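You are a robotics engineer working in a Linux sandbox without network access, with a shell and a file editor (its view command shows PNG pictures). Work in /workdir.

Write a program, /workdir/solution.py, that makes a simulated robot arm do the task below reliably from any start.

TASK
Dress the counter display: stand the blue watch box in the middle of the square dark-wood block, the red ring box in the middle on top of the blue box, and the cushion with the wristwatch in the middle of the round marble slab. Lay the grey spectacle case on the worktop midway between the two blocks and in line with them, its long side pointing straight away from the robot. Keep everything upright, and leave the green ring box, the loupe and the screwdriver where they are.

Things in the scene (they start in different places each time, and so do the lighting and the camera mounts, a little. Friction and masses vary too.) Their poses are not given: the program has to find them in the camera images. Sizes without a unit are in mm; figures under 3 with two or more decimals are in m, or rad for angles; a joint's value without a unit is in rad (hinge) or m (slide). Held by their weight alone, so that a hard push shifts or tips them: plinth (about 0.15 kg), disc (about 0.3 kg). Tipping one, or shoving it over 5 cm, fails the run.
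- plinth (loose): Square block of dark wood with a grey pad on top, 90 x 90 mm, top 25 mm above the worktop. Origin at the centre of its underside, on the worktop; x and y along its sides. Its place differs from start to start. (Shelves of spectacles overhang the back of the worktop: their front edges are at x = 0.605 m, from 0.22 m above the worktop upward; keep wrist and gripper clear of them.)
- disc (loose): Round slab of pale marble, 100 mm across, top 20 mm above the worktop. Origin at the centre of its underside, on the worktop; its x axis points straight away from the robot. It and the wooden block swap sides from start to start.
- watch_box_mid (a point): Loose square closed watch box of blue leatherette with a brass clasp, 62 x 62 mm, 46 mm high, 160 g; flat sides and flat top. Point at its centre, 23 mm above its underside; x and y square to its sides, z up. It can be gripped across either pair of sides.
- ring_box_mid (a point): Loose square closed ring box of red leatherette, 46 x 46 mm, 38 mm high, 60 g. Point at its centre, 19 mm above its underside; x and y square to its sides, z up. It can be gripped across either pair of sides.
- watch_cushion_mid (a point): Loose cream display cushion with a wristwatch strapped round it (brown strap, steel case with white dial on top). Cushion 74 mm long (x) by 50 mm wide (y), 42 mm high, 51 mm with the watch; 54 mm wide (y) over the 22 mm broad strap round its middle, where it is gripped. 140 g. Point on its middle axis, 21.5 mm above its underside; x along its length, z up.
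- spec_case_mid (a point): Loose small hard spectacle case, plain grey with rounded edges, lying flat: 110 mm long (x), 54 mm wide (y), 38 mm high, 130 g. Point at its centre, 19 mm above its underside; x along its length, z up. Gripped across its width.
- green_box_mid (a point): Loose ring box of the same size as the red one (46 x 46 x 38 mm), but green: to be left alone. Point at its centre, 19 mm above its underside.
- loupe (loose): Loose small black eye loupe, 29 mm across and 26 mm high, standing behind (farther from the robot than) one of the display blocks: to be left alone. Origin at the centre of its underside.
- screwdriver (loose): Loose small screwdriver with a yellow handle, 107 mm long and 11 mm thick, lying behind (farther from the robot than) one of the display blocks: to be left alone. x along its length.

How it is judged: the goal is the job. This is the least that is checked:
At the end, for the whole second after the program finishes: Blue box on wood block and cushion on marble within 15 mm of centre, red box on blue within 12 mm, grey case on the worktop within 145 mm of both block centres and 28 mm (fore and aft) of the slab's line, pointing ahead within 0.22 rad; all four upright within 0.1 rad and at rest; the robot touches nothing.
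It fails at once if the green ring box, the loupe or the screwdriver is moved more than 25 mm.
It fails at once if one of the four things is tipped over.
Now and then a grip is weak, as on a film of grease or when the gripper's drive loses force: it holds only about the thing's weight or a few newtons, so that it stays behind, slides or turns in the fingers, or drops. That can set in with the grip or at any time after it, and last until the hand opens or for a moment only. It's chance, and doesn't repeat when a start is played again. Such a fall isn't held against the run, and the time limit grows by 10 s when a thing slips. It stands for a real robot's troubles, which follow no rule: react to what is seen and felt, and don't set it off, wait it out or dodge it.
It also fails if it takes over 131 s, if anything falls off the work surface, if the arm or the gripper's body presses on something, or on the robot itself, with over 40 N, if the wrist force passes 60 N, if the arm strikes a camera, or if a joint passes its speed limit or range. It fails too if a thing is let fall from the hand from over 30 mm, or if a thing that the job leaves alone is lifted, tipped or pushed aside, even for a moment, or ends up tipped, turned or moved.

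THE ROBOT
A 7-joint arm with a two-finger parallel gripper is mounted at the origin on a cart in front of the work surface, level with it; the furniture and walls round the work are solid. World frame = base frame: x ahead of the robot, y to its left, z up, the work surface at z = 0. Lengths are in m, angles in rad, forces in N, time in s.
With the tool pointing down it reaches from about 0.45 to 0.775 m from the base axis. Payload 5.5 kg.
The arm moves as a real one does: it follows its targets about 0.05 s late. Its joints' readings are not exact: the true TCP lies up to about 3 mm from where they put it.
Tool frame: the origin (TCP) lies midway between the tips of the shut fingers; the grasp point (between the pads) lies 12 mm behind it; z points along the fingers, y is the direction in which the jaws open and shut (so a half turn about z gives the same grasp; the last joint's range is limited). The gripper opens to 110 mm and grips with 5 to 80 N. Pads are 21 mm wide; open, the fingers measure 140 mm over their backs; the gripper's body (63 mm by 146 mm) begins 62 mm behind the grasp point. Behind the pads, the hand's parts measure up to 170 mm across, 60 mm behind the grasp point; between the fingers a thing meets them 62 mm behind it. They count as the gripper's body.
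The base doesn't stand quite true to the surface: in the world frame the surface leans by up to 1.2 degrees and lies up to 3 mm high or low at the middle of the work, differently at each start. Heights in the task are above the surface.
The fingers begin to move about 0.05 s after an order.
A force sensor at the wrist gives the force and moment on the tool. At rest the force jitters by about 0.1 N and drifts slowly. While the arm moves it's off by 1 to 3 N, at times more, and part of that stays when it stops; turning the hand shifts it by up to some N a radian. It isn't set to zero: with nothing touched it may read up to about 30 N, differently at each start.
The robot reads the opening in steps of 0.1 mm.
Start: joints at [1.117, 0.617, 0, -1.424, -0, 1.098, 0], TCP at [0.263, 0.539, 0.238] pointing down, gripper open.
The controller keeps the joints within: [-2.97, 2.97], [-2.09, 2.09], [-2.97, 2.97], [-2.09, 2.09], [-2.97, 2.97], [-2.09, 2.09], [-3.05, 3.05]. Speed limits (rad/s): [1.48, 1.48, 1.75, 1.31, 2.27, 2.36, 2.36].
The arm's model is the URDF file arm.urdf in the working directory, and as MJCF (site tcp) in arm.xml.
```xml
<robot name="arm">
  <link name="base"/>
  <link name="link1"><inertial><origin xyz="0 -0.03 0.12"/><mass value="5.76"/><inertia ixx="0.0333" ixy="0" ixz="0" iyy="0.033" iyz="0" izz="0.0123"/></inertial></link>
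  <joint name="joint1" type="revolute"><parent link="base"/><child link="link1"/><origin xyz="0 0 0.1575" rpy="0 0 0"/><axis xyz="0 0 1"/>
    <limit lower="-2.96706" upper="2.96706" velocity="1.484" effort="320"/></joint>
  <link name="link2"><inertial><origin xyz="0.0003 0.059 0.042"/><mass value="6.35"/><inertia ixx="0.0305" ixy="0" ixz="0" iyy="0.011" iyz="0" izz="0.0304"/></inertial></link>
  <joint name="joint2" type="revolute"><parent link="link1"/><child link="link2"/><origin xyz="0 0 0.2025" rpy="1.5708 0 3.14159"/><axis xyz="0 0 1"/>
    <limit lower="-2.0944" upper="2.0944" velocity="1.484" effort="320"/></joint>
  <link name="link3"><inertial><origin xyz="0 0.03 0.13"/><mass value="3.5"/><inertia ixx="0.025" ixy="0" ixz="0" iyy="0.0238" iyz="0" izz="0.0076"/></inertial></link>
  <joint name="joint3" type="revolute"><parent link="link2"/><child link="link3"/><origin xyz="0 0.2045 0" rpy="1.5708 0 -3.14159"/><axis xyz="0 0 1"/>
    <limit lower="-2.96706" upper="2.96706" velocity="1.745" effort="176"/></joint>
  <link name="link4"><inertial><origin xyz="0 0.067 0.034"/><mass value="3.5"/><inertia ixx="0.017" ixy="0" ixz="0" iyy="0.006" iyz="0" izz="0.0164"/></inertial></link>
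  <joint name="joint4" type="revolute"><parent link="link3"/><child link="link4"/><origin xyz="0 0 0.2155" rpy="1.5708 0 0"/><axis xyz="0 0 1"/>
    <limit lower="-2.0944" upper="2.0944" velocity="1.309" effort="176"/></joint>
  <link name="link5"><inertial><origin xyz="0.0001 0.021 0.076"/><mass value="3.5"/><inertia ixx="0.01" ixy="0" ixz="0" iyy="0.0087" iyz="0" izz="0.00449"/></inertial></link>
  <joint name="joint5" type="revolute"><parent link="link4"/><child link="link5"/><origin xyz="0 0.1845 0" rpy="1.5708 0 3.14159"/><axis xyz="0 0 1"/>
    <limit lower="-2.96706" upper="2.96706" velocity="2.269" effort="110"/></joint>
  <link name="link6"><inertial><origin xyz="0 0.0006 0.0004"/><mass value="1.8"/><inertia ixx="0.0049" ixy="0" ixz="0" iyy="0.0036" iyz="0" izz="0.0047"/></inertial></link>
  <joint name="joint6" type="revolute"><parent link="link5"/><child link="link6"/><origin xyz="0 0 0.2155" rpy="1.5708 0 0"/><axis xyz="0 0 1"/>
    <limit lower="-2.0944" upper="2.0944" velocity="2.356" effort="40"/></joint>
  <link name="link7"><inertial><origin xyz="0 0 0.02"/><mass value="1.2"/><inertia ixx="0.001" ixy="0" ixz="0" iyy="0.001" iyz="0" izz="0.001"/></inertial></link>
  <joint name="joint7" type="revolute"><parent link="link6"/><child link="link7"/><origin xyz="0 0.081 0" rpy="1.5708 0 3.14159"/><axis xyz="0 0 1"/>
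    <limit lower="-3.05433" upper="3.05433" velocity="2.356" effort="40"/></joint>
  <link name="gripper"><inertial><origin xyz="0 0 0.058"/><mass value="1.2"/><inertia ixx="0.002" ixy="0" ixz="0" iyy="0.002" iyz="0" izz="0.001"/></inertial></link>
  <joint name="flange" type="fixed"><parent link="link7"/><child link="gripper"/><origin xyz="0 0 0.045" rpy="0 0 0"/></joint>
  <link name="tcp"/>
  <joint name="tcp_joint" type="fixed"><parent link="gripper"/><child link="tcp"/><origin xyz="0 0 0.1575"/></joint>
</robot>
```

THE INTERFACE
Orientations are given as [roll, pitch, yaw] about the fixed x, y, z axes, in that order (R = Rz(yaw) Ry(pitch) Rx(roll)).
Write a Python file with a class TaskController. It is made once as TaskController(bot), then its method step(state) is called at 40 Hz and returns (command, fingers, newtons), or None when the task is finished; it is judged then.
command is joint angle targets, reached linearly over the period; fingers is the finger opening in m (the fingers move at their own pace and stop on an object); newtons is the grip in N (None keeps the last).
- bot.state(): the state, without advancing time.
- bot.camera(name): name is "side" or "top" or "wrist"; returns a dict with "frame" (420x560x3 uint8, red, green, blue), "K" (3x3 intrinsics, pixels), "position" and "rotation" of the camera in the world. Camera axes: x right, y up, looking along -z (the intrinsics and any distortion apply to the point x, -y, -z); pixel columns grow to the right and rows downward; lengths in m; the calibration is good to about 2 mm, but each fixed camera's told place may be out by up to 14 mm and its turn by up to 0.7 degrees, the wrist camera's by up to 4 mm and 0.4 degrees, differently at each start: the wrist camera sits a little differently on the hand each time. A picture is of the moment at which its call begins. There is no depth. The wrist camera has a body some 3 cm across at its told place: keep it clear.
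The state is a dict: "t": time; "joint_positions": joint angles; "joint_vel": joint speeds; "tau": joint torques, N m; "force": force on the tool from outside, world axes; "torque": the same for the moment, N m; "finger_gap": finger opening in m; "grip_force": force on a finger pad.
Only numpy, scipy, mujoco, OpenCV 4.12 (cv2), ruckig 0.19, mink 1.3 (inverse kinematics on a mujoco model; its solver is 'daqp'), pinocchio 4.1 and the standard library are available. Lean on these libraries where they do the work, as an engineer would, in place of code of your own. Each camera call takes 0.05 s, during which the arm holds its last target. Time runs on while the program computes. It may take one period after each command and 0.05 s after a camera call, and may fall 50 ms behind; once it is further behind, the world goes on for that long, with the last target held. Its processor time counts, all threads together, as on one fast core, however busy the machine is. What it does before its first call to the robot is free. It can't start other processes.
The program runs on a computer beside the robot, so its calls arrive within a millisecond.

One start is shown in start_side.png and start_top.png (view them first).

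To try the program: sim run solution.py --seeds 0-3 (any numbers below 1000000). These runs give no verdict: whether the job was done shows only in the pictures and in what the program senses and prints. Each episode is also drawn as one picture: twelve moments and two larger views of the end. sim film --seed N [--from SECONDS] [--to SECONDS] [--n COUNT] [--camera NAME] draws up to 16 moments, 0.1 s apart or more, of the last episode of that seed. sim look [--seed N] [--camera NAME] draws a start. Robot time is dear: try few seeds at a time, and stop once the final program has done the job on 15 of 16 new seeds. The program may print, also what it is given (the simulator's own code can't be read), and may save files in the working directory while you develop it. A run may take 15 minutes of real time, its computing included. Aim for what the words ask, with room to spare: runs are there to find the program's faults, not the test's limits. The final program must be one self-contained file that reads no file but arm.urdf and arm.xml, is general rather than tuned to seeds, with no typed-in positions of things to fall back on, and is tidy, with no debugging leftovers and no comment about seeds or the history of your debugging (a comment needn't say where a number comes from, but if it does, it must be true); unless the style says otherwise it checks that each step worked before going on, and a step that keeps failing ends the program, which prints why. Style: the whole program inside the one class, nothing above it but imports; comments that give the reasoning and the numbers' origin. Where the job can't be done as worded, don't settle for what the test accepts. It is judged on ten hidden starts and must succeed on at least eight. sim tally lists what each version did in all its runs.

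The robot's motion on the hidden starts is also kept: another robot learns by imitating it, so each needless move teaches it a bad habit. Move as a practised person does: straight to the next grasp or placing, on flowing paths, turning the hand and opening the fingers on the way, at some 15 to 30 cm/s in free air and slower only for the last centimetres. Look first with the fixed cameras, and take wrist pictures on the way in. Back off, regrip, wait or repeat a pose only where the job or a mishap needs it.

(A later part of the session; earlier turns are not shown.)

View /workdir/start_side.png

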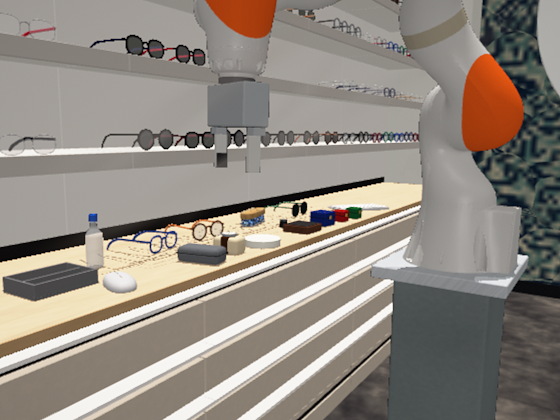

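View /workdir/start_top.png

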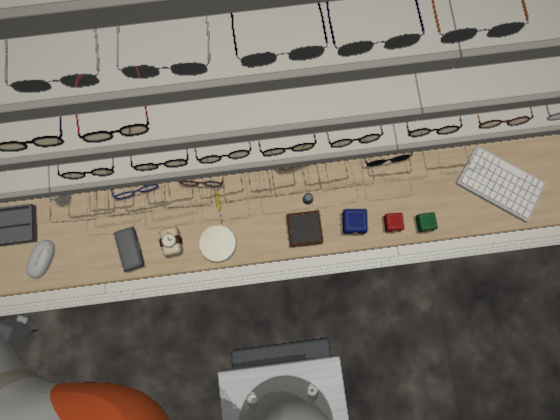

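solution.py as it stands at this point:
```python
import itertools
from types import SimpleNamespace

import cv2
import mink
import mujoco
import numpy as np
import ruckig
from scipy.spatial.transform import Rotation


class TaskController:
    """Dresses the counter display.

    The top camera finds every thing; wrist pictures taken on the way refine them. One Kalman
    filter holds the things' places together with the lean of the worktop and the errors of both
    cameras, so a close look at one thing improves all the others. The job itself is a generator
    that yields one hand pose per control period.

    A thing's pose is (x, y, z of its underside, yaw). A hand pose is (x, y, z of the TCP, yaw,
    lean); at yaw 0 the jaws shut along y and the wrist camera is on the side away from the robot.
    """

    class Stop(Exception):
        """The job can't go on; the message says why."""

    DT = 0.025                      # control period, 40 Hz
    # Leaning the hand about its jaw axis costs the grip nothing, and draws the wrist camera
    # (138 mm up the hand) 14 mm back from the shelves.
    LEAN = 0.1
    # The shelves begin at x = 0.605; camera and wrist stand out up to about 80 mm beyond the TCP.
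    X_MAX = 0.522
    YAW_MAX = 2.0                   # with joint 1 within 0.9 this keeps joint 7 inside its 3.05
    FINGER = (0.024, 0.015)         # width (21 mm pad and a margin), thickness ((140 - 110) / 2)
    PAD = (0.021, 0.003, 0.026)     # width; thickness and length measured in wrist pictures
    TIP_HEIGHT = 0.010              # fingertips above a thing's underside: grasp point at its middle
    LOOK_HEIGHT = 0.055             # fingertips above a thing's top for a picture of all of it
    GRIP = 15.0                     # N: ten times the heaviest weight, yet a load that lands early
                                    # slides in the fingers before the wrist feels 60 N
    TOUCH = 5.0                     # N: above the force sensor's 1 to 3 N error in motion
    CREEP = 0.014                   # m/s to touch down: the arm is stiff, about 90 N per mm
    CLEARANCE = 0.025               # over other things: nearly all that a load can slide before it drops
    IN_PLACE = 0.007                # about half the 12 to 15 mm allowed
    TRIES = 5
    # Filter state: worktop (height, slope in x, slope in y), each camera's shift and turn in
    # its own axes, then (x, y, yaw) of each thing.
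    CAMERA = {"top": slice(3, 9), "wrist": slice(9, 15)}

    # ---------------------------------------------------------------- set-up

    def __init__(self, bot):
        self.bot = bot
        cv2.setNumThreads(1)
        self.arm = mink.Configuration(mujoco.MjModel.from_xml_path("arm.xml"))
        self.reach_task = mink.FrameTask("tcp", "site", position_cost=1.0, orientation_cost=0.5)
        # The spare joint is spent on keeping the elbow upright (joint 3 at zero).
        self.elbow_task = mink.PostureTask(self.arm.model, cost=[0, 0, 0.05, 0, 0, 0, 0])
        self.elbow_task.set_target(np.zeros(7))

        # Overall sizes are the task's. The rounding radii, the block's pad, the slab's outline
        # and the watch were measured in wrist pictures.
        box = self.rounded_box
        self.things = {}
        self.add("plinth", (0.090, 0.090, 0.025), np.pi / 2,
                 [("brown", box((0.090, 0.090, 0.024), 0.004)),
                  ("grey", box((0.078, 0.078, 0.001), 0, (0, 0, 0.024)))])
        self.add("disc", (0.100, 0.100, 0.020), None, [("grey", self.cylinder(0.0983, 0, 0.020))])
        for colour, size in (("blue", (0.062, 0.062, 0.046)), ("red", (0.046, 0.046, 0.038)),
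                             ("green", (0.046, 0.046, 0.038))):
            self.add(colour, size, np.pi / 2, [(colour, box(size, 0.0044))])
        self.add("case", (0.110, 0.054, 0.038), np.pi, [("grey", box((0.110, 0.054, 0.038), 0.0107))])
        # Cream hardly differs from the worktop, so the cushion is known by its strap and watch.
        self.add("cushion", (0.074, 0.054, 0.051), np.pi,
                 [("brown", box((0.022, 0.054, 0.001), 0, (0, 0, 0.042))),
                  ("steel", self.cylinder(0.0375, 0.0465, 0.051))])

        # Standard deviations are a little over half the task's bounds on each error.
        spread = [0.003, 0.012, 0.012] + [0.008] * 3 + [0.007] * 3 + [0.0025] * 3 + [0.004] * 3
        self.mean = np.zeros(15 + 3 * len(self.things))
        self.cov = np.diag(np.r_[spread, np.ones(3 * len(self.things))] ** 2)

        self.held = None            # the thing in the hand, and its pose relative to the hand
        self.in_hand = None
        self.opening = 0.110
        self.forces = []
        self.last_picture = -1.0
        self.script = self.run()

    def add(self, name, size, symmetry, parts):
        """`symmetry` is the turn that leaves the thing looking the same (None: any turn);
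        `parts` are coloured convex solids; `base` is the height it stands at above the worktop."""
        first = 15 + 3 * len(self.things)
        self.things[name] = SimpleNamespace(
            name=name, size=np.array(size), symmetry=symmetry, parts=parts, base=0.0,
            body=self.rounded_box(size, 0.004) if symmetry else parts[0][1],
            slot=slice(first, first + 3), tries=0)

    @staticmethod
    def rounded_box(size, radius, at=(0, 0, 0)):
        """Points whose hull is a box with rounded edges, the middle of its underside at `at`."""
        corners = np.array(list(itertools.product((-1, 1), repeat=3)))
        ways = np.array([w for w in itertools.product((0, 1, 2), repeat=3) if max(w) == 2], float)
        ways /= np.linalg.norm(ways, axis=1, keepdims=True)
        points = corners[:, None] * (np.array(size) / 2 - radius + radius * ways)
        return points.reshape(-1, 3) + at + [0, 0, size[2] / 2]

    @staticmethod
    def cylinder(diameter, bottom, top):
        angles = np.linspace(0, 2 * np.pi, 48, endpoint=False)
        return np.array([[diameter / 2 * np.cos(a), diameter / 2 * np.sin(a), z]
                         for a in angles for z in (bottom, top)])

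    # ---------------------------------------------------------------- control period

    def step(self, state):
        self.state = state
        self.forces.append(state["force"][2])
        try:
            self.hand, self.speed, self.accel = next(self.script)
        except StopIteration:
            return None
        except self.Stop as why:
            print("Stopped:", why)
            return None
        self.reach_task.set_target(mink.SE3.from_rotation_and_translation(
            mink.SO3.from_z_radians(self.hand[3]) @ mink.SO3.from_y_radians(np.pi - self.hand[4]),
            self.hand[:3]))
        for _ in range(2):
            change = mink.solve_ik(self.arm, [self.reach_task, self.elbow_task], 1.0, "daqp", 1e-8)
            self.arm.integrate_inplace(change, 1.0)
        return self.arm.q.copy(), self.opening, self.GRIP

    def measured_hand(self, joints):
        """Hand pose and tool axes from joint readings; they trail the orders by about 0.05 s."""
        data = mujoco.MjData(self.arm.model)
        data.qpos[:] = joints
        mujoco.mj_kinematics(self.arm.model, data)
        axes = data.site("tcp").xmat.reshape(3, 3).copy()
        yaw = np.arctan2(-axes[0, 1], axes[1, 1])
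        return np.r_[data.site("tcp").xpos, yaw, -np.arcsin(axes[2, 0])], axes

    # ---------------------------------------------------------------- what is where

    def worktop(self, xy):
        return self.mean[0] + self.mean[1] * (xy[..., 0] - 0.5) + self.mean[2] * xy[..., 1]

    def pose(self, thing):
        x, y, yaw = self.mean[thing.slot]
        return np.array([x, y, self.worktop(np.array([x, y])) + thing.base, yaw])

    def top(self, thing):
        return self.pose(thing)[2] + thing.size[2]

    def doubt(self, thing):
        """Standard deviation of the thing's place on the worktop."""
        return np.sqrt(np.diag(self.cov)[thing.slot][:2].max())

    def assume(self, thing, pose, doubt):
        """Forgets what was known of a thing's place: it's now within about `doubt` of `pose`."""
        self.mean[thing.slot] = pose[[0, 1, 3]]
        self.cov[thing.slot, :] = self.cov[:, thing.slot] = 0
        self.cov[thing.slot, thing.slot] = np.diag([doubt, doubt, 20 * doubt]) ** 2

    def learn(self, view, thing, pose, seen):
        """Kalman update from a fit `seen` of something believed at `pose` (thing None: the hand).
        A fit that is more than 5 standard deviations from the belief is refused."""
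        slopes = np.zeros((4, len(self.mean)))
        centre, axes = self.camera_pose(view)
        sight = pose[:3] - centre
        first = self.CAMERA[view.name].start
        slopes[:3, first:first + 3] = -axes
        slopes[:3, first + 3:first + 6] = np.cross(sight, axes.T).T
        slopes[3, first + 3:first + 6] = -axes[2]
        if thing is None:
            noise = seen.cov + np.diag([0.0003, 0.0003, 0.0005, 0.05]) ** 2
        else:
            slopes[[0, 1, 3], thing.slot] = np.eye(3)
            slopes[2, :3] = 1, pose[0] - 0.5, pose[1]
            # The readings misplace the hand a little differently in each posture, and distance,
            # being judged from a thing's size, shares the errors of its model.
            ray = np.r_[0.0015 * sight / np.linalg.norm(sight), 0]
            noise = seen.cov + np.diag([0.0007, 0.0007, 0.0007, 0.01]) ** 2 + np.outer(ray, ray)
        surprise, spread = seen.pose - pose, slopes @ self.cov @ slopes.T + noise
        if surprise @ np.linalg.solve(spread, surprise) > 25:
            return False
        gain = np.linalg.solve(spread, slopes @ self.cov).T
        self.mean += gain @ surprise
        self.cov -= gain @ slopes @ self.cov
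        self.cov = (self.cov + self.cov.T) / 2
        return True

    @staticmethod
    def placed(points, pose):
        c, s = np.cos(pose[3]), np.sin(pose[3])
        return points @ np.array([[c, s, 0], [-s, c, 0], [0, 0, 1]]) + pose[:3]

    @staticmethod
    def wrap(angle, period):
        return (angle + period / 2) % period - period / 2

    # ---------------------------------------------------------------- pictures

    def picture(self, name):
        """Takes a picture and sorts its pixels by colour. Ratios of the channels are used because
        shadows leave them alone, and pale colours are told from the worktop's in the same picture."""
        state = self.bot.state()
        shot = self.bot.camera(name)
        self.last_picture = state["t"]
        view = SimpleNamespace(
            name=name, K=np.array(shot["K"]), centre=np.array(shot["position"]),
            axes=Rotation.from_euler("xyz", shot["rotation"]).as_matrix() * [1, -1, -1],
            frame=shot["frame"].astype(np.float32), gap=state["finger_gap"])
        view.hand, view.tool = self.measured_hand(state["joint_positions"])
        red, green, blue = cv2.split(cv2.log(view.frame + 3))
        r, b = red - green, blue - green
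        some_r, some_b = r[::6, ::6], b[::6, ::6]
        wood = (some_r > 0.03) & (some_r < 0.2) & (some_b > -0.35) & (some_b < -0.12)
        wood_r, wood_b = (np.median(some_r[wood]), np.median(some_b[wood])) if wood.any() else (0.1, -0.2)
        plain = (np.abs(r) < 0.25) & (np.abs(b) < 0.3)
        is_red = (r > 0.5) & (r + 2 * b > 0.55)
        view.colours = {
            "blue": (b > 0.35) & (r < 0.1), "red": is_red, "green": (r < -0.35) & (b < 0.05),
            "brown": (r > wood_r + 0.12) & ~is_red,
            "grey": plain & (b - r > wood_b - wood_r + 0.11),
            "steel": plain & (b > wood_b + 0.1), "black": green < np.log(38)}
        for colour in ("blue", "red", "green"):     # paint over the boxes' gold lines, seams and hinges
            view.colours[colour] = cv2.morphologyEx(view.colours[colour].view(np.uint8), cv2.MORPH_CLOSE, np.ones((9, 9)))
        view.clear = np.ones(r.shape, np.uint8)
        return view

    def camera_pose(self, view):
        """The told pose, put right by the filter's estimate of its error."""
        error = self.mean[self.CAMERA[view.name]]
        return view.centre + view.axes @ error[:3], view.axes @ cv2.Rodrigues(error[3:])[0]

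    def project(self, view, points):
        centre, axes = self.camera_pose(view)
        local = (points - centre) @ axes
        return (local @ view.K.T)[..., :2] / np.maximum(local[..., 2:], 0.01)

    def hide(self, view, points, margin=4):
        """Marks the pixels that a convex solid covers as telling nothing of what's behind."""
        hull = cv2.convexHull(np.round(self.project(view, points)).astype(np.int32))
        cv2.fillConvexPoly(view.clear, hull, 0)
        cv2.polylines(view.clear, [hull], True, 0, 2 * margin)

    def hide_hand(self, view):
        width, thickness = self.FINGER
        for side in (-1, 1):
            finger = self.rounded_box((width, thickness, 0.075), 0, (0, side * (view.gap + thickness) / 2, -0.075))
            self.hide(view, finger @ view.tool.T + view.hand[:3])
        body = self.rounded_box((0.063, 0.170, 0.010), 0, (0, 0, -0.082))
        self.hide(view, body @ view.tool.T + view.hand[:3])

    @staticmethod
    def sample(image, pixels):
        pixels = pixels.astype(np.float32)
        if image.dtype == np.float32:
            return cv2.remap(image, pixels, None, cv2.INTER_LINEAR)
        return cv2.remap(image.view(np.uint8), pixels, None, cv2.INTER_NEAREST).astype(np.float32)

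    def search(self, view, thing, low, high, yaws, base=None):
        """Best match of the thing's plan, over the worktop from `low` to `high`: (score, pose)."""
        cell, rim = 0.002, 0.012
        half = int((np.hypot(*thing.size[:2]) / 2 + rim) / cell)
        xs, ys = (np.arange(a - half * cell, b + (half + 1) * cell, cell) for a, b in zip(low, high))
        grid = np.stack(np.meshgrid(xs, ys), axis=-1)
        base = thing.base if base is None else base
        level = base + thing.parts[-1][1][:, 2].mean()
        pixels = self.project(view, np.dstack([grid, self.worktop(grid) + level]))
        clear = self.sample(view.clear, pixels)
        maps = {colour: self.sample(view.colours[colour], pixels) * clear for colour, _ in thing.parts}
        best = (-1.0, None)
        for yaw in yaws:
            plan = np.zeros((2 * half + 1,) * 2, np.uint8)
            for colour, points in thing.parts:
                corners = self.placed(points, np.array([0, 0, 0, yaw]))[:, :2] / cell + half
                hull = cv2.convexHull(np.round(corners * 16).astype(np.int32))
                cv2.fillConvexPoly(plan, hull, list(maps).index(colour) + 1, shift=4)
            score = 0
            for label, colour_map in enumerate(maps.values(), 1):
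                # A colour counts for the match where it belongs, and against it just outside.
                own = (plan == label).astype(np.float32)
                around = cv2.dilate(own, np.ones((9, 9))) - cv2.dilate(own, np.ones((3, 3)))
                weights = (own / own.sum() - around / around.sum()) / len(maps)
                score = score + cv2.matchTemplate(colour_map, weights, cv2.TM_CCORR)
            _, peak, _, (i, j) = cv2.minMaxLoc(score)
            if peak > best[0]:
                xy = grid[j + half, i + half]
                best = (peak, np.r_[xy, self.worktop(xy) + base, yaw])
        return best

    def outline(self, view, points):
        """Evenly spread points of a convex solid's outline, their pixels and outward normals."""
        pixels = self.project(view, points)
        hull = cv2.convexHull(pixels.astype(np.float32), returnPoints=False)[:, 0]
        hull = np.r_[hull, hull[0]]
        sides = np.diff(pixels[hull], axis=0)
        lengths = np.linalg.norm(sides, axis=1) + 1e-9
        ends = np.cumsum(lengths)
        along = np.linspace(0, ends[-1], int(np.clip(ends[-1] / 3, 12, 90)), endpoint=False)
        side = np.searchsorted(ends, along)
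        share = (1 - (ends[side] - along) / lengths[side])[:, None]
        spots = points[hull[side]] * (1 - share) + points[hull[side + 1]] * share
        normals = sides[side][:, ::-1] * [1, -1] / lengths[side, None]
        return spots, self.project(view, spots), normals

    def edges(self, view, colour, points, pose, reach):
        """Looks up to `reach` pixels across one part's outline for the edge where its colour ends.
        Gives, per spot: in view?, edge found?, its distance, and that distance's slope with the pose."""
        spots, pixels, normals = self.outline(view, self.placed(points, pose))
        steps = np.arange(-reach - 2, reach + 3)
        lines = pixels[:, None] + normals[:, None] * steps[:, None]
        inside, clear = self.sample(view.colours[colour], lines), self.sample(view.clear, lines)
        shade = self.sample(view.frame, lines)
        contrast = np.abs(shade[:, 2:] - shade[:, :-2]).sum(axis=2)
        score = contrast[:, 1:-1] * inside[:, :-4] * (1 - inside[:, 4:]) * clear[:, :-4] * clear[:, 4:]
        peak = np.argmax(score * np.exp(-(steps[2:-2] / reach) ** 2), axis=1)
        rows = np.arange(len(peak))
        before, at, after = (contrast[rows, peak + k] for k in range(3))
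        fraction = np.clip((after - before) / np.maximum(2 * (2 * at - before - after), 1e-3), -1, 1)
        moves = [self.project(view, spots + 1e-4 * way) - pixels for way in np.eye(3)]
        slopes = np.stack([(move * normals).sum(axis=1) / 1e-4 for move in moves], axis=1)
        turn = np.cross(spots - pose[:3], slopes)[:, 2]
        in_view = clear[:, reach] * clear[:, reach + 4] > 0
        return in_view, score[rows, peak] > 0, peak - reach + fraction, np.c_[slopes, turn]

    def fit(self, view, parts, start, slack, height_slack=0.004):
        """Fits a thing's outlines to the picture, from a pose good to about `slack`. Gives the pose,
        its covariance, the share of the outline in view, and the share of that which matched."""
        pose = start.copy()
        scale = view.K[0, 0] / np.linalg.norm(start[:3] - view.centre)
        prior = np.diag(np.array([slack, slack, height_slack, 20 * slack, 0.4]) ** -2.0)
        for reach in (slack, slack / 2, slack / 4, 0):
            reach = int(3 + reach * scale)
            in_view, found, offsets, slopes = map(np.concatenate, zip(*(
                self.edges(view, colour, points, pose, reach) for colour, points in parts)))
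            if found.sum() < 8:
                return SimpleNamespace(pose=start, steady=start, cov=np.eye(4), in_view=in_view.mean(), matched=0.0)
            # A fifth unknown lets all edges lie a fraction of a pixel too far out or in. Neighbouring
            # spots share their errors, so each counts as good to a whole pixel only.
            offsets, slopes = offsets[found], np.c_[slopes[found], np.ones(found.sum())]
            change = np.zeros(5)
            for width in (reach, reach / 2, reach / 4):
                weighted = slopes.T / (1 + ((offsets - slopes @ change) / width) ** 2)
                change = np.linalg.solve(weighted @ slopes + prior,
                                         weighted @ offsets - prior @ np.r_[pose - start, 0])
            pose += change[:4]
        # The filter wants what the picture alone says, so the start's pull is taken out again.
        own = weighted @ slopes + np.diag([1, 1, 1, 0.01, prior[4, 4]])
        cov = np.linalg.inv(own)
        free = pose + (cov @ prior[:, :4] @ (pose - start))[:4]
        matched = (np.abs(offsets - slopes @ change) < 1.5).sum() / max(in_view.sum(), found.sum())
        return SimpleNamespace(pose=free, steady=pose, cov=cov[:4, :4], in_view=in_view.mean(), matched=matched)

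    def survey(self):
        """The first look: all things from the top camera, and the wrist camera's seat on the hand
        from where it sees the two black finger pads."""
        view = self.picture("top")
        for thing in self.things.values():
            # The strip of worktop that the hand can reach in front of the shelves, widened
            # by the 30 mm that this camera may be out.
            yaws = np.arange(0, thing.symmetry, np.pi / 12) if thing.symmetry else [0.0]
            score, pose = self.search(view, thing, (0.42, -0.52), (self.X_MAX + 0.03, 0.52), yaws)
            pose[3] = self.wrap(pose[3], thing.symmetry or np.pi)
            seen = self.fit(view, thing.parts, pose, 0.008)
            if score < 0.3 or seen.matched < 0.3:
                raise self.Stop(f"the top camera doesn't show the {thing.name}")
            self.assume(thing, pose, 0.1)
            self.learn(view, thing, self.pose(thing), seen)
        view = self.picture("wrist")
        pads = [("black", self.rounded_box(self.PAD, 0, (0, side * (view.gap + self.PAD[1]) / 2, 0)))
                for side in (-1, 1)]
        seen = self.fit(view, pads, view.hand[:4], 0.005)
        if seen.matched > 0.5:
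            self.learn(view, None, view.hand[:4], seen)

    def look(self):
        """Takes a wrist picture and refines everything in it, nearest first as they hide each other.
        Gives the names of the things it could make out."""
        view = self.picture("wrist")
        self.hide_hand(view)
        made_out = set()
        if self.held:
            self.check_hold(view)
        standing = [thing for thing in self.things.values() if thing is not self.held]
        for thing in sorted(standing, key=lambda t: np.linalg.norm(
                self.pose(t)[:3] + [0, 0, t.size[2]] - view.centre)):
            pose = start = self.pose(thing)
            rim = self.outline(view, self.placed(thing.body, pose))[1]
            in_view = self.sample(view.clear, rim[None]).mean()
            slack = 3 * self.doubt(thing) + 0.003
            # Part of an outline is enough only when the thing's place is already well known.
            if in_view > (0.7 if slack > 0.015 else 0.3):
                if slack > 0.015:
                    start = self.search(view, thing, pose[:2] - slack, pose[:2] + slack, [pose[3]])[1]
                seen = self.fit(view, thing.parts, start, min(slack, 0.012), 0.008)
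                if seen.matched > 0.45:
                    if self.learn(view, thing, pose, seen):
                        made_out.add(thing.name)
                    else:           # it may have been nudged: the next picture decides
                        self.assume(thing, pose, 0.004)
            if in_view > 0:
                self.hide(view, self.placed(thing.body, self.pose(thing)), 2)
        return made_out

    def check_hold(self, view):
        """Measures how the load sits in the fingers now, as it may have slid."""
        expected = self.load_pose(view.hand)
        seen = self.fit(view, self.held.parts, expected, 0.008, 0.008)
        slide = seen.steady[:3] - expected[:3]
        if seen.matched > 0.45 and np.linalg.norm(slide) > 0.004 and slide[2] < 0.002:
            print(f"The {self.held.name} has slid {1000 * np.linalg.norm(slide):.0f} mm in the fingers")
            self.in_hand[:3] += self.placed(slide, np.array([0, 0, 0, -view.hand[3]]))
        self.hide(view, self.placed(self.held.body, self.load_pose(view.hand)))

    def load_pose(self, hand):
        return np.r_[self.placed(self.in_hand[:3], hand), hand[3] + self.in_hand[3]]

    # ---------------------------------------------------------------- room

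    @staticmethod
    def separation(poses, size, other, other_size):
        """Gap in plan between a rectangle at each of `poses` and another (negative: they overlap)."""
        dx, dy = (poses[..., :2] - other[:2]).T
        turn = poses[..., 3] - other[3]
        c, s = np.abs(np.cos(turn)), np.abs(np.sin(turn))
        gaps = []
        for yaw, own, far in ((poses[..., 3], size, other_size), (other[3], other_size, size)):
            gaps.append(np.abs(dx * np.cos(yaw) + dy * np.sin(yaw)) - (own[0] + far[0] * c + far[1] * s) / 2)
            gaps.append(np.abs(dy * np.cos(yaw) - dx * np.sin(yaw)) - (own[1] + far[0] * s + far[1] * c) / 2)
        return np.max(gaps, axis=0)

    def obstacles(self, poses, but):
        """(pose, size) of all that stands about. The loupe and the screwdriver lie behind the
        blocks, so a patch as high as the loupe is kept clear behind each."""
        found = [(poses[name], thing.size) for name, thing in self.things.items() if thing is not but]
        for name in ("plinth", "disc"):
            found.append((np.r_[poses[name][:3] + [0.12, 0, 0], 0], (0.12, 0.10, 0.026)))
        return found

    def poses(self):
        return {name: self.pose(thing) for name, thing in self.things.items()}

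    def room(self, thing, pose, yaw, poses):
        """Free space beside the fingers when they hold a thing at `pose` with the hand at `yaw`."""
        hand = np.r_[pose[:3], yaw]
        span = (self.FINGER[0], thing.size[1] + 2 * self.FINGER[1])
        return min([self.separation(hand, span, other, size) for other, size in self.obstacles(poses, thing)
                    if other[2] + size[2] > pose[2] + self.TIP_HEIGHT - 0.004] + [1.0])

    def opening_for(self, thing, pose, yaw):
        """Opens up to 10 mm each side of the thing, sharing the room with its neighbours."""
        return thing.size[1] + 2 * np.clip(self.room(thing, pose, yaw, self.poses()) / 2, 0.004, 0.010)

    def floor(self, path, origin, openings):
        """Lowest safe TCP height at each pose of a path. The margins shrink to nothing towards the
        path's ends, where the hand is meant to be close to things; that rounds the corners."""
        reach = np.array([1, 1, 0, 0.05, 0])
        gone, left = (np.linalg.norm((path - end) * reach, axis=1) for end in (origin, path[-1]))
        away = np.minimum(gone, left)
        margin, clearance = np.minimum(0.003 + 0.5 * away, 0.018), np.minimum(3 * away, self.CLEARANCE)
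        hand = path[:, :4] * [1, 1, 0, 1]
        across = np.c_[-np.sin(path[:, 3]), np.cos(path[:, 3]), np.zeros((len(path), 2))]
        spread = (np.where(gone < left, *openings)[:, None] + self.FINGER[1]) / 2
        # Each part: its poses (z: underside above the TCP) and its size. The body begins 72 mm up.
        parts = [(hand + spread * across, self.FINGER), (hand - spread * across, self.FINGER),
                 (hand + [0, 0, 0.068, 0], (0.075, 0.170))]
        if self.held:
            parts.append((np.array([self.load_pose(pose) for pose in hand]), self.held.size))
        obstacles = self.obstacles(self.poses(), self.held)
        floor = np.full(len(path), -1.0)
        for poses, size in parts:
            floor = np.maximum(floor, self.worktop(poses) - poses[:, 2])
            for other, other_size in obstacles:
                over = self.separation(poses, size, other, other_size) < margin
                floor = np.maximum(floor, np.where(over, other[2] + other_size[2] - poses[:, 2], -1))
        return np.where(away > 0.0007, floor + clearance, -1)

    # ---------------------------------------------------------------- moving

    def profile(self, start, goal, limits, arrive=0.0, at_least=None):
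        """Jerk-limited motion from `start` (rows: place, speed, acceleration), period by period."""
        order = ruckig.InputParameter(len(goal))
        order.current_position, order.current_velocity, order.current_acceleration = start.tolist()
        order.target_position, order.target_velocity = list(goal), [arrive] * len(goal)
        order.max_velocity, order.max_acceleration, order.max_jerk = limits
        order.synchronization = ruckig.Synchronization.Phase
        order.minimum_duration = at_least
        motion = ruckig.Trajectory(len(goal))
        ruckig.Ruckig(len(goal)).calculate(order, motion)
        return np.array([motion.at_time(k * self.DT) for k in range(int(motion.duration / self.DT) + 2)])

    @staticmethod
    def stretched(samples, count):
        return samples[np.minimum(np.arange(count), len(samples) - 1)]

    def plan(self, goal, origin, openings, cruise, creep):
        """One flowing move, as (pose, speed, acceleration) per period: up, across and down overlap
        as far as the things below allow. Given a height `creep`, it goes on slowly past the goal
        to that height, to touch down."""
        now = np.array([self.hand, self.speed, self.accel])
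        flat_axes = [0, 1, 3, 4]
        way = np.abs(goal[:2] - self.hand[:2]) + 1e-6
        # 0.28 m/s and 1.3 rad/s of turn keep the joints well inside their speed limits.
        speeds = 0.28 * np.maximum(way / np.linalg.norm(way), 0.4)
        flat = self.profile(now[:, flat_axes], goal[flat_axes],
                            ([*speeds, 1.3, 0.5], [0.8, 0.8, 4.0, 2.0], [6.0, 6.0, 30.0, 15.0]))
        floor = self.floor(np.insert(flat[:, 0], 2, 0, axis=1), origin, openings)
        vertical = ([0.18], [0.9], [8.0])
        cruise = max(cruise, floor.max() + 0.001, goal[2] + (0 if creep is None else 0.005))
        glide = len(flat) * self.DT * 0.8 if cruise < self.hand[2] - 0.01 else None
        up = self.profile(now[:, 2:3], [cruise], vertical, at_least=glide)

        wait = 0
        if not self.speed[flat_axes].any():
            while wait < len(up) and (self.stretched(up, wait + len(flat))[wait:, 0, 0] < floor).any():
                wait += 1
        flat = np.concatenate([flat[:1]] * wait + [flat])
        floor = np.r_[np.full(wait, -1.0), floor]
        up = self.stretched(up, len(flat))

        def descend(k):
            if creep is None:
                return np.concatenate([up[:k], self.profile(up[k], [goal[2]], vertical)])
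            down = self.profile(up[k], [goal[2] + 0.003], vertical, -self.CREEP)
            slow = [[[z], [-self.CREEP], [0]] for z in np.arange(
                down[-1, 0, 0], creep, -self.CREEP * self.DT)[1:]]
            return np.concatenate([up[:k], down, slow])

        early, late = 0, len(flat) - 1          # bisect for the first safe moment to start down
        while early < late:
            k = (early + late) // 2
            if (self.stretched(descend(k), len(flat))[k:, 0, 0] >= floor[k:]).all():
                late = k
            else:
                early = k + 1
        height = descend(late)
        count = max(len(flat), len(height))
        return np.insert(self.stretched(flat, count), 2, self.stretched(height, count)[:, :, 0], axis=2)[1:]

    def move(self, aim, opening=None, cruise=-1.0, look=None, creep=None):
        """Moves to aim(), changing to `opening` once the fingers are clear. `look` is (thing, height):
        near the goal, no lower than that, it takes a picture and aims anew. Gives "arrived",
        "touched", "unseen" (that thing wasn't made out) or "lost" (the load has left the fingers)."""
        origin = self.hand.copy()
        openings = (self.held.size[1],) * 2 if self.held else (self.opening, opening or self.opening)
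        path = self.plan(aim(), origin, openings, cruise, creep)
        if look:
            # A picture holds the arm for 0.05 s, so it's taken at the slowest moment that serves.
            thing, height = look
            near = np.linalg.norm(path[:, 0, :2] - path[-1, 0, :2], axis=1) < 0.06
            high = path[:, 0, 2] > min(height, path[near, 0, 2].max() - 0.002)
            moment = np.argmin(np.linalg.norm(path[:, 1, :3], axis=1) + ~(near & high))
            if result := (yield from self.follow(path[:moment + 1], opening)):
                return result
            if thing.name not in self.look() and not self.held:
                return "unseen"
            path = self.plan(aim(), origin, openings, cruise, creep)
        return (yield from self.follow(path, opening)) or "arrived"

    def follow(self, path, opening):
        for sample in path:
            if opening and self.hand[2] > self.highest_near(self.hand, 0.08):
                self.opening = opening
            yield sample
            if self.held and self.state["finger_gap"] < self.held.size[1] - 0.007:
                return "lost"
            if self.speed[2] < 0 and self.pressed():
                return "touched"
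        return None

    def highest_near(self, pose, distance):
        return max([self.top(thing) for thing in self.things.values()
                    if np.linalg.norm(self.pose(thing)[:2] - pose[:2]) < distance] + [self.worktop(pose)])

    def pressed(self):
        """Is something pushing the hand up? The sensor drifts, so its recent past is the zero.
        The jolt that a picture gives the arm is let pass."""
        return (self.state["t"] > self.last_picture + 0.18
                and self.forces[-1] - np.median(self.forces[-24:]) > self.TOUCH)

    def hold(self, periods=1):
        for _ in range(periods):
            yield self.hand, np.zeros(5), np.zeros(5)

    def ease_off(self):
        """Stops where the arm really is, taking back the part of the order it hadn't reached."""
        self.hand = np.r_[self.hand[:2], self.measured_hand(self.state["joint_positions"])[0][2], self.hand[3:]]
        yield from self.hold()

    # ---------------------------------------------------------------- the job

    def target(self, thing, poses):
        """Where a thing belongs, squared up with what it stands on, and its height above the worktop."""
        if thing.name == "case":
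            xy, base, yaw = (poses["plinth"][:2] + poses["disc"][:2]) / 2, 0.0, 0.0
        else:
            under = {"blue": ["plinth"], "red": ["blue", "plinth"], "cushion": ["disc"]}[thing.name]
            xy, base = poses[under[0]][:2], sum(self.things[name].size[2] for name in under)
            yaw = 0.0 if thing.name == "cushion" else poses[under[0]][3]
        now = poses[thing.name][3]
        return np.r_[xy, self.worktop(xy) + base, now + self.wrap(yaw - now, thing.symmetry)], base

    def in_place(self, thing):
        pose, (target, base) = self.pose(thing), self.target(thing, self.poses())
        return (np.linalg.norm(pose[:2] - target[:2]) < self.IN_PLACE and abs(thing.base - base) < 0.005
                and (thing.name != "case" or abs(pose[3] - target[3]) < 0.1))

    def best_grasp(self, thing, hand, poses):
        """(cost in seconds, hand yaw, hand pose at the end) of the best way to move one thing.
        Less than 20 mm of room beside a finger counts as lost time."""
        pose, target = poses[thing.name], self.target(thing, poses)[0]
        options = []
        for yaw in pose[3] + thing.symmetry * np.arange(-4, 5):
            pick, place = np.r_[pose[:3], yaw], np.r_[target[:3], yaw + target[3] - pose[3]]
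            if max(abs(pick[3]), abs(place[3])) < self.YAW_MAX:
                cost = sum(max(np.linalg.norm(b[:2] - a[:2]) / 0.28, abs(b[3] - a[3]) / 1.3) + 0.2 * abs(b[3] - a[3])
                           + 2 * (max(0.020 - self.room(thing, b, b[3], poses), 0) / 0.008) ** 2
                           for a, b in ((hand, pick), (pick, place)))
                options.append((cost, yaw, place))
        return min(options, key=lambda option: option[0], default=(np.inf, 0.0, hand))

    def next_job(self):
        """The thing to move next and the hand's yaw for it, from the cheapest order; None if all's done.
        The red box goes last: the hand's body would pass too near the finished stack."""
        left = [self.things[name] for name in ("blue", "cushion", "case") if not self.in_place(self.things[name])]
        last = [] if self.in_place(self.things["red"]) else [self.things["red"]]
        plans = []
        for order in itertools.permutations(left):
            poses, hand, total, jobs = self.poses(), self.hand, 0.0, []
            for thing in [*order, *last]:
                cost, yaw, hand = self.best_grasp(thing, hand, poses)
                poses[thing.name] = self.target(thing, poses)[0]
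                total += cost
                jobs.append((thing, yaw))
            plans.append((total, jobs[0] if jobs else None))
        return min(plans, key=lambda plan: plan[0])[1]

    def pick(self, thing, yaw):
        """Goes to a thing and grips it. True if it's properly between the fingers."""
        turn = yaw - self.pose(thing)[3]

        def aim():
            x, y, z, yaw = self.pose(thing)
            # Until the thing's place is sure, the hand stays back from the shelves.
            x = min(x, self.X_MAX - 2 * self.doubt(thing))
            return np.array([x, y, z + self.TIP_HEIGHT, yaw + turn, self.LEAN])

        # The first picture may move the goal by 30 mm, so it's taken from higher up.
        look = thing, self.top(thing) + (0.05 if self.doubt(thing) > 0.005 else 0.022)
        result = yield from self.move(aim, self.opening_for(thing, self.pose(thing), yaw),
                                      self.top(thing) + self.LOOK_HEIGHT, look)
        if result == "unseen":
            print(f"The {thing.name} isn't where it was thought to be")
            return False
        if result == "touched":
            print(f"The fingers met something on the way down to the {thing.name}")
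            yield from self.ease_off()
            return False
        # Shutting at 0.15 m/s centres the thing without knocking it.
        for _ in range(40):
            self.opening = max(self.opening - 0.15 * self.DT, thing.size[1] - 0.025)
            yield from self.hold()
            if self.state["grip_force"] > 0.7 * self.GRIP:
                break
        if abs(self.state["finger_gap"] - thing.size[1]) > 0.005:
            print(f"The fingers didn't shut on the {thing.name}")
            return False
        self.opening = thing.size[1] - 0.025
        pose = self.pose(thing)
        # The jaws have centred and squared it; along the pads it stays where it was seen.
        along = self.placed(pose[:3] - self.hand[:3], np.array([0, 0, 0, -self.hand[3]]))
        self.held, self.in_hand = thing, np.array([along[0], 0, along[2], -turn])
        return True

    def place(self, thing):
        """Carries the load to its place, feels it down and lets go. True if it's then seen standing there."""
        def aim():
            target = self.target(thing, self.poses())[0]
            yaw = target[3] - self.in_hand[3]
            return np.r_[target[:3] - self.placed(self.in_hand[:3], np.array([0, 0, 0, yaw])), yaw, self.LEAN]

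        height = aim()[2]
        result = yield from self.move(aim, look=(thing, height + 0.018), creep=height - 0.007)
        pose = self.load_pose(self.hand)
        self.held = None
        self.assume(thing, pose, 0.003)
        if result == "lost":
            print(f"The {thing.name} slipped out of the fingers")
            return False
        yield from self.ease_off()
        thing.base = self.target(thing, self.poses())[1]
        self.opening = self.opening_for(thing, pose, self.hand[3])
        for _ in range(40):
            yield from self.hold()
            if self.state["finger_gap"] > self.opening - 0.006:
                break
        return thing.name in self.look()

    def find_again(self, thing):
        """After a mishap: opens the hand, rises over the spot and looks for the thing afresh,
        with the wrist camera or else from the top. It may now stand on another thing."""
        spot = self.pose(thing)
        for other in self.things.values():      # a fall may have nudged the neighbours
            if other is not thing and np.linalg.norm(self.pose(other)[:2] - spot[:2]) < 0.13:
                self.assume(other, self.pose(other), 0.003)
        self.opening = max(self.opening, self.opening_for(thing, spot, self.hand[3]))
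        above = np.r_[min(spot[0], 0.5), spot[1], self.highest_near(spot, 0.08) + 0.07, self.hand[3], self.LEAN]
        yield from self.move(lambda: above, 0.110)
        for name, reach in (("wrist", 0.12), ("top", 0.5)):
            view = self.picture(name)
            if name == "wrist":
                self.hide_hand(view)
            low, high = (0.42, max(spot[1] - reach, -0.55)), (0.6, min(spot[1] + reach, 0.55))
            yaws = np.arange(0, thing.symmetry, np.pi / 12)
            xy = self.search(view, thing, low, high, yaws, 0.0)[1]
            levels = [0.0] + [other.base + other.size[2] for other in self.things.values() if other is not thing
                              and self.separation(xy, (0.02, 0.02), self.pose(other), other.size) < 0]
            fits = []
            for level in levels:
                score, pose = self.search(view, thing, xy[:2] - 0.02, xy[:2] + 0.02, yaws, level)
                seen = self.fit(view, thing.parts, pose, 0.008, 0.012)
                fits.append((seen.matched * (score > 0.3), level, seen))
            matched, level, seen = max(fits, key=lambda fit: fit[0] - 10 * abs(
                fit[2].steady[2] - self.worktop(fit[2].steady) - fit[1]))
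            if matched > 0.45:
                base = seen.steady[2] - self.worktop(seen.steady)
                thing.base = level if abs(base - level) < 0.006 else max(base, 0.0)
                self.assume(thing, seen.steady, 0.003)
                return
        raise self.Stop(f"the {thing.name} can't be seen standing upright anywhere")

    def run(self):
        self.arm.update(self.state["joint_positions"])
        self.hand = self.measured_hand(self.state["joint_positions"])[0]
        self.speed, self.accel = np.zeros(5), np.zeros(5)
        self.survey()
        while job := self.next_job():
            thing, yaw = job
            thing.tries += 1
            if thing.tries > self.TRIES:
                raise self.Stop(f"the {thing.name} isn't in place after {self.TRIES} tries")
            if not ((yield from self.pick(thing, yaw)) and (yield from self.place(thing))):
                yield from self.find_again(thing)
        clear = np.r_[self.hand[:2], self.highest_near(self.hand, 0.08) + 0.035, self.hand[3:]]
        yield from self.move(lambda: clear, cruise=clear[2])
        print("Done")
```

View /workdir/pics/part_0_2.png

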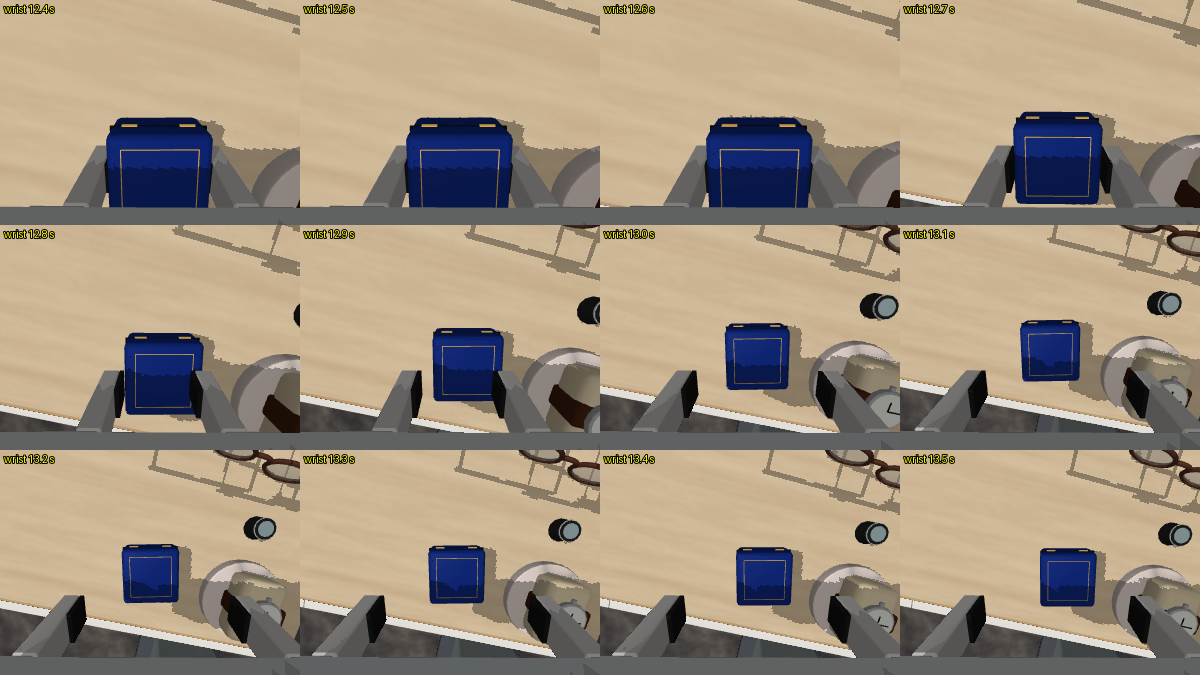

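```bash
cd /workdir; cat > ed.py <<'E'
s=open('solution.py').read()
def rep(a,b):
    global s
    assert s.count(a)==1,(s.count(a),a); s=s.replace(a,b)
def between(a,b,new):
    global s
    i=s.index(a); j=s.index(b,i); s=s[:i]+new+s[j:]
def save(): open('solution.py','w').write(s)
E
python - <<'E'
from ed import *
between("    def look(self):","    def check_hold",'''    def look(self, view=None):
        """Refines everything in a wrist picture, nearest first as they hide each other.
        Gives the names of the things it could make out."""
        view = view or self.picture("wrist")
        if self.held:
            self.check_hold(view)
        made_out = set()
        standing = [thing for thing in self.things.values() if thing is not self.held]
        for thing in sorted(standing, key=lambda t: np.linalg.norm(
                self.pose(t)[:3] + [0, 0, t.size[2]] - view.centre)):
            rim = self.outline(view, self.placed(thing.body, self.pose(thing)))[1]
            in_view = self.sample(view.clear, rim[None]).mean()
            # Part of an outline is enough only when the thing's place is already well known.
            if in_view > (0.3 if self.doubt(thing) < self.SURE else 0.6):
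                found = self.refine(view, thing)
                if not found and in_view > 0.6:             # it may have been nudged
                    self.assume(thing, self.pose(thing), max(self.doubt(thing), 0.010))
                    found = self.refine(view, thing)
                if found:
                    made_out.add(thing.name)
            if in_view > 0:
                self.hide(view, self.placed(thing.body, self.pose(thing)), 2)
        return made_out

    def refine(self, view, thing):
        pose = start = self.pose(thing)
        slack = 3 * self.doubt(thing) + 0.003
        if self.doubt(thing) > self.SURE:
            yaws = pose[3] + np.array([0, -0.2, 0.2] if thing.symmetry else [0])
            start = self.search(view, thing, pose[:2] - slack, pose[:2] + slack, yaws, thing.base)[1]
        seen = self.fit(view, thing.parts, start, min(slack, 0.012), 0.008)
        return seen.matched > self.MATCH and self.learn(view, thing, pose, seen)

''')
rep("    TRIES = 5\n","    SURE = 0.004                    # a place known this well needs no search before the outline is fitted\n    MATCH = 0.45                    # share of an outline that must match; the watch hides half its strap\n    TRIES = 5\n")
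rep("yaws, base=None):","yaws, base):")
rep("        base = thing.base if base is None else base\n","")
rep("(self.X_MAX + 0.03, 0.52), yaws)","(self.X_MAX + 0.03, 0.52), yaws, 0.0)")
rep('''        view.clear = np.ones(r.shape, np.uint8)
''','''        view.clear = np.ones(r.shape, np.uint8)
        if name == "wrist":
            self.hide_hand(view)
''')
rep('''        pads = [("black"''','''        view.clear[:] = 1
        pads = [("black"''')
rep("if seen.matched > 0.5:","if seen.matched > self.MATCH:")
rep("if seen.matched > 0.45 and np","if seen.matched > self.MATCH and np")
rep("        margin, clearance = np.minimum(0.003 + 0.5 * away, 0.018), np.minimum(3 * away, self.CLEARANCE)\n",
"        margin = np.minimum(0.003 + 0.5 * away, 0.018)\n        clearance = np.minimum(np.minimum(8 * gone, 3 * left), self.CLEARANCE)\n")
between("        def descend(k):","        count = max(len(flat)",'''        def descend(k, speed=0.18):
            limits = ([speed], *vertical[1:])
            if creep is None:
                return np.concatenate([up[:k], self.profile(up[k], [goal[2]], limits)])
            down = self.profile(up[k], [goal[2] + 0.003], limits, -self.CREEP)
            slow = np.array([[z, -self.CREEP, 0] for z in np.arange(down[-1, 0, 0], creep, -self.CREEP * self.DT)])
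            return np.concatenate([up[:k], down, slow.reshape(-1, 3, 1)[1:]])

        def safe(height, k=0):
            return (self.stretched(height, len(flat))[k:, 0, 0] >= floor[k:]).all()

        # A descent under way goes on, more slowly if need be; else the first safe moment starts one.
        going_on = (descend(0, speed) for speed in np.arange(0.18, 0.05, -0.02) if self.speed[2] < -0.02)
        height = next(filter(safe, going_on), None)
        if height is None:
            height = descend(bisect.bisect(range(len(flat) - 1), False, key=lambda k: safe(descend(k), k)))
''')
rep("import itertools","import bisect\nimport itertools")
rep("creep=height - 0.007","creep=height - 0.010")
rep('''self.state["finger_gap"] < self.held.size[1] - 0.007''','''self.state["finger_gap"] < self.held.size[1] - 0.006''')
between("    def pick(","    def place(",'''    def pick(self, thing, yaw):
        """Goes to a thing and grips it. True if it's properly between the fingers."""
        turn = yaw - self.pose(thing)[3]
        opening = self.opening_for(thing, self.pose(thing), yaw)

        def aim():
            x, y, z, yaw = self.pose(thing)
            # Until the thing's place is sure, the hand stays back from the shelves.
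            x = min(x, self.X_MAX - 2 * self.doubt(thing))
            goal = np.array([x, y, z + self.TIP_HEIGHT, yaw + turn, self.LEAN])
            # A thing that has fallen against another is gripped higher, above that one.
            for other, size in self.obstacles(self.poses(), thing):
                if self.separation(goal, (self.FINGER[0], opening + 2 * self.FINGER[1]), other, size) < 0:
                    goal[2] = np.clip(other[2] + size[2] + 0.003, goal[2], self.top(thing) - 0.012)
            return goal

        # The first picture may move the goal by 30 mm, so it's taken from higher up.
        look = thing, self.top(thing) + (0.05 if self.doubt(thing) > self.SURE else 0.022)
        result = yield from self.move(aim, opening, self.top(thing) + self.LOOK_HEIGHT, look)
        if result == "unseen":
            print(f"The {thing.name} isn't where it was thought to be")
            return False
        if result == "touched":
            print(f"The fingers met something on the way down to the {thing.name}")
            yield from self.ease_off()
            return False
        yield from self.shut(thing)
        if self.state["grip_force"] < 0.7 * self.GRIP and self.state["finger_gap"] > thing.size[1] - 0.005:
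            print(f"The grip on the {thing.name} feels weak: gripping again")
            yield from self.release(opening)
            yield from self.shut(thing)
        if abs(self.state["finger_gap"] - thing.size[1]) > 0.005:
            print(f"The fingers didn't shut properly on the {thing.name}")
            return False
        # The jaws have centred and squared it; along the pads it stays where it was seen.
        offset = self.placed(self.pose(thing)[:3] - self.hand[:3], np.array([0, 0, 0, -self.hand[3]]))
        self.held, self.in_hand = thing, np.array([offset[0], 0, offset[2], -turn])
        thing.parts = thing.upright_parts
        return True

    def shut(self, thing):
        """Shuts at 0.15 m/s, which centres the thing without knocking it. The order goes only 10 mm
        past its width, so that fingers that lose it don't snap together and flick it away."""
        for _ in range(20):
            self.opening = max(self.opening - 0.15 * self.DT, thing.size[1] - 0.010)
            yield from self.hold()
            if self.state["grip_force"] > 0.7 * self.GRIP and self.state["finger_gap"] < thing.size[1] + 0.003:
                break
        self.opening = thing.size[1] - 0.010

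    def release(self, opening):
        self.opening = opening
        for _ in range(40):
            yield from self.hold()
            if self.state["finger_gap"] > opening - 0.005:
                break

''')
between("        self.opening = self.opening_for(thing, pose, self.hand[3])\n        for _","        return thing.name in self.look()","        yield from self.release(self.opening_for(thing, pose, self.hand[3]))\n")
rep("parts=parts, base=0.0,","parts=parts, upright_parts=parts, base=0.0,")
between("    def find_again(","    def run(",'''    def find_again(self, thing):
        """After a mishap: opens the hand, rises over the spot and looks for the thing afresh,
        with the wrist camera or else from the top."""
        # A thing that falls flies on, about as far as the hand needs to stop.
        spot = self.pose(thing) + np.r_[0.25 * self.speed[:2], 0, 0]
        for other in self.things.values():      # it may have nudged its neighbours
            if other is not thing and self.separation(spot, thing.size, self.pose(other), other.size) < 0.03:
                self.assume(other, self.pose(other), 0.003)
        self.opening = max(self.opening, self.opening_for(thing, self.load_or_own_pose(thing), self.hand[3]))
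        above = np.r_[min(spot[0], 0.5), spot[1], self.highest_near(spot, 0.08) + 0.07, self.hand[3], self.LEAN]
        yield from self.move(lambda: above, 0.110)
        view = self.picture("wrist")
        if not (self.find(view, thing, spot[1], 0.12) or self.find(self.picture("top"), thing, 0.0, 0.55)):
            raise self.Stop(f"the {thing.name} can't be seen standing upright anywhere")
        self.look(view)

    def find(self, view, thing, y, reach):
        """Searches `reach` either side of `y` for a thing that may have any yaw now, and may
        stand on another thing or lean on it. True if it's found."""
        thing.parts = thing.upright_parts
        yaws = np.arange(0, thing.symmetry, np.pi / 12) if thing.symmetry else [0.0]
        rough = self.search(view, thing, (0.42, y - reach), (0.6, y + reach), yaws, 0.0)[1]
        levels = [0.0] + [other.base + other.size[2] for other in self.things.values() if other is not thing
                          and self.separation(rough, thing.size / 2, self.pose(other), other.size) < 0]
        starts = [self.search(view, thing, rough[:2] - 0.02, rough[:2] + 0.02, yaws, level) for level in levels]
        score, start = max(starts, key=lambda found: found[0])
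        if score < 0.25:
            return False
        middle = np.array([0, 0, thing.size[2] / 2])
        fits = []
        for tilt, axis in [(0, "x"), *itertools.product((-0.5, -0.25, 0.25, 0.5), "xy")]:
            turn = Rotation.from_euler(axis, tilt)
            parts = [(colour, turn.apply(points - middle) + middle) for colour, points in thing.parts]
            seen = self.fit(view, parts, start, 0.010, 0.020 if view.name == "wrist" else 0.002)
            fits.append((seen.matched - 0.1 * bool(tilt), seen.steady, parts))
        matched, pose, parts = max(fits, key=lambda fit: fit[0])
        if matched < self.MATCH:
            return False
        base = pose[2] - self.worktop(pose)
        level = min(levels, key=lambda level: abs(level - base))
        thing.parts, thing.base = parts, level if abs(base - level) < 0.005 else max(base, 0.0)
        self.assume(thing, pose, 0.003 if view.name == "wrist" else 0.008)
        return True

''')
rep("self.load_or_own_pose(thing)","self.pose(thing)")
import ed
i=ed.s.index("    def run(")
ed.s=ed.s[:i]+'''    def run(self):
        self.arm.update(self.state["joint_positions"])
        self.hand = self.measured_hand(self.state["joint_positions"])[0]
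        self.speed, self.accel = np.zeros(5), np.zeros(5)
        self.survey()
        while True:
            thing, yaw = self.next_job()
            # With nothing left to move, anything not seen since it may have been nudged gets a look.
            thing = thing or next((self.things[name] for name in ("blue", "red", "cushion", "case", "disc")
                                   if self.doubt(self.things[name]) >= 0.0029), None)
            if thing is None:
                break
            thing.tries += 1
            if thing.tries > self.TRIES:
                raise self.Stop(f"the {thing.name} isn't in place after {self.TRIES} tries")
            if yaw is None or not ((yield from self.pick(thing, yaw)) and (yield from self.place(thing))):
                yield from self.find_again(thing)
        clear = np.r_[self.hand[:2], max(self.highest_near(self.hand, 0.08) + 0.03, self.hand[2]), self.hand[3:]]
        yield from self.move(lambda: clear)
        print("The display is dressed")
'''
rep("plans.append((total, jobs[0] if jobs else None))","plans.append((total, jobs[0] if jobs else (None, None)))")
save()
E
sed -i 's/if t.parts is parts),.pad.)/if t.parts is parts),parts[0][0]+"?")/' mkdev.py; python mkdev.py; sim run dev.py --seeds 4-11 | grep -v drawn
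```

```text
seed 4: ran (20.7 s)
  peaks (forces smoothed over 0.04 s; joint_speed as a share of its limit): {'wrist_N': 23.07, 'joint_speed': 0.41}
  printed:
    The display is dressed
    d/r_17992184771401.pkl {'blue': ([-0.0, 0.0, -0.0, 0.0], 1), 'red': ([0.0, 0.0, -0.0, -16.0], 1), 'cushion': ([1.0, 0.0, -0.0, -5.0], 1), 'case': ([-2.0, 2.0, -0.0, -4.0], 1)}
seed 5: ran (21.67 s)
  peaks (forces smoothed over 0.04 s; joint_speed as a share of its limit): {'wrist_N': 20.76, 'joint_speed': 0.43}
  printed:
    The display is dressed
    d/r_17992184747856.pkl {'blue': ([-0.0, -0.0, -0.0, -0.0], 1), 'red': ([1.0, -0.0, -0.0, -4.0], 1), 'cushion': ([0.0, -0.0, -0.0, 5.0], 1), 'case': ([0.0, 0.0, 0.0, 1.0], 1)}
seed 6: ran (22.7 s)
  peaks (forces smoothed over 0.04 s; joint_speed as a share of its limit): {'wrist_N': 23.12, 'joint_speed': 0.48}
  printed:
    The display is dressed
    d/r_17992184761793.pkl {'blue': ([-0.0, -0.0, 0.0, -0.0], 1), 'red': ([0.0, -0.0, -0.0, 2.0], 1), 'cushion': ([1.0, 0.0, -0.0, -2.0], 1), 'case': ([-1.0, -1.0, 0.0, -6.0], 1)}
seed 7: ran (22.15 s)
  peaks (forces smoothed over 0.04 s; joint_speed as a share of its limit): {'wrist_N': 21.61, 'joint_speed': 0.41}
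  printed:
    The display is dressed
    d/r_17992184797838.pkl {'blue': ([0.0, -0.0, -0.0, 1.0], 1), 'red': ([0.0, -0.0, -0.0, -0.0], 1), 'cushion': ([1.0, 0.0, 0.0, -6.0], 1), 'case': ([1.0, -0.0, -0.0, 2.0], 1)}
seed 8: ran (21.9 s)
  peaks (forces smoothed over 0.04 s; joint_speed as a share of its limit): {'wrist_N': 20.93, 'joint_speed': 0.43}
  printed:
    The display is dressed
    d/r_17992184922869.pkl {'blue': ([-1.0, -0.0, -0.0, -0.0], 1), 'red': ([0.0, 0.0, 0.0, -3.0], 1), 'cushion': ([1.0, 1.0, 0.0, -11.0], 1), 'case': ([-2.0, -2.0, -0.0, -1.0], 1)}
seed 9: ran (21.5 s)
  peaks (forces smoothed over 0.04 s; joint_speed as a share of its limit): {'wrist_N': 20.25, 'joint_speed': 0.48}
  printed:
    The display is dressed
    d/r_17992184932068.pkl {'blue': ([-0.0, -0.0, 0.0, 2.0], 1), 'red': ([0.0, 0.0, -0.0, -5.0], 1), 'cushion': ([-1.0, 0.0, -0.0, -2.0], 1), 'case': ([-1.0, -0.0, 0.0, -2.0], 1)}
seed 10: ran (25.25 s)
  peaks (forces smoothed over 0.04 s; joint_speed as a share of its limit): {'wrist_N': 20.16, 'joint_speed': 0.42}
  printed:
    The blue slipped out of the fingers
    The display is dressed
    d/r_17992185054369.pkl {'blue': ([0.0, 0.0, 0.0, -1.0], 2), 'red': ([0.0, -0.0, -0.0, -5.0], 1), 'cushion': ([0.0, -1.0, -0.0, 6.0], 1), 'case': ([-0.0, 0.0, 0.0, 3.0], 1)}
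seed 11: ran (31.92 s)
  peaks (forces smoothed over 0.04 s; joint_speed as a share of its limit): {'wrist_N': 22.41, 'joint_speed': 0.8}
  printed:
    The blue isn't where it was thought to be
    The cushion isn't where it was thought to be
    The display is dressed
    d/r_17992185015790.pkl {'blue': ([0.0, 0.0, -0.0, -3.0], 3), 'red': ([0.0, 0.0, 0.0, -6.0], 1), 'cushion': ([0.0, -0.0, 0.0, -10.0], 2), 'case': ([-0.0, -0.0, 0.0, -7.0], 2)}
8 run
```

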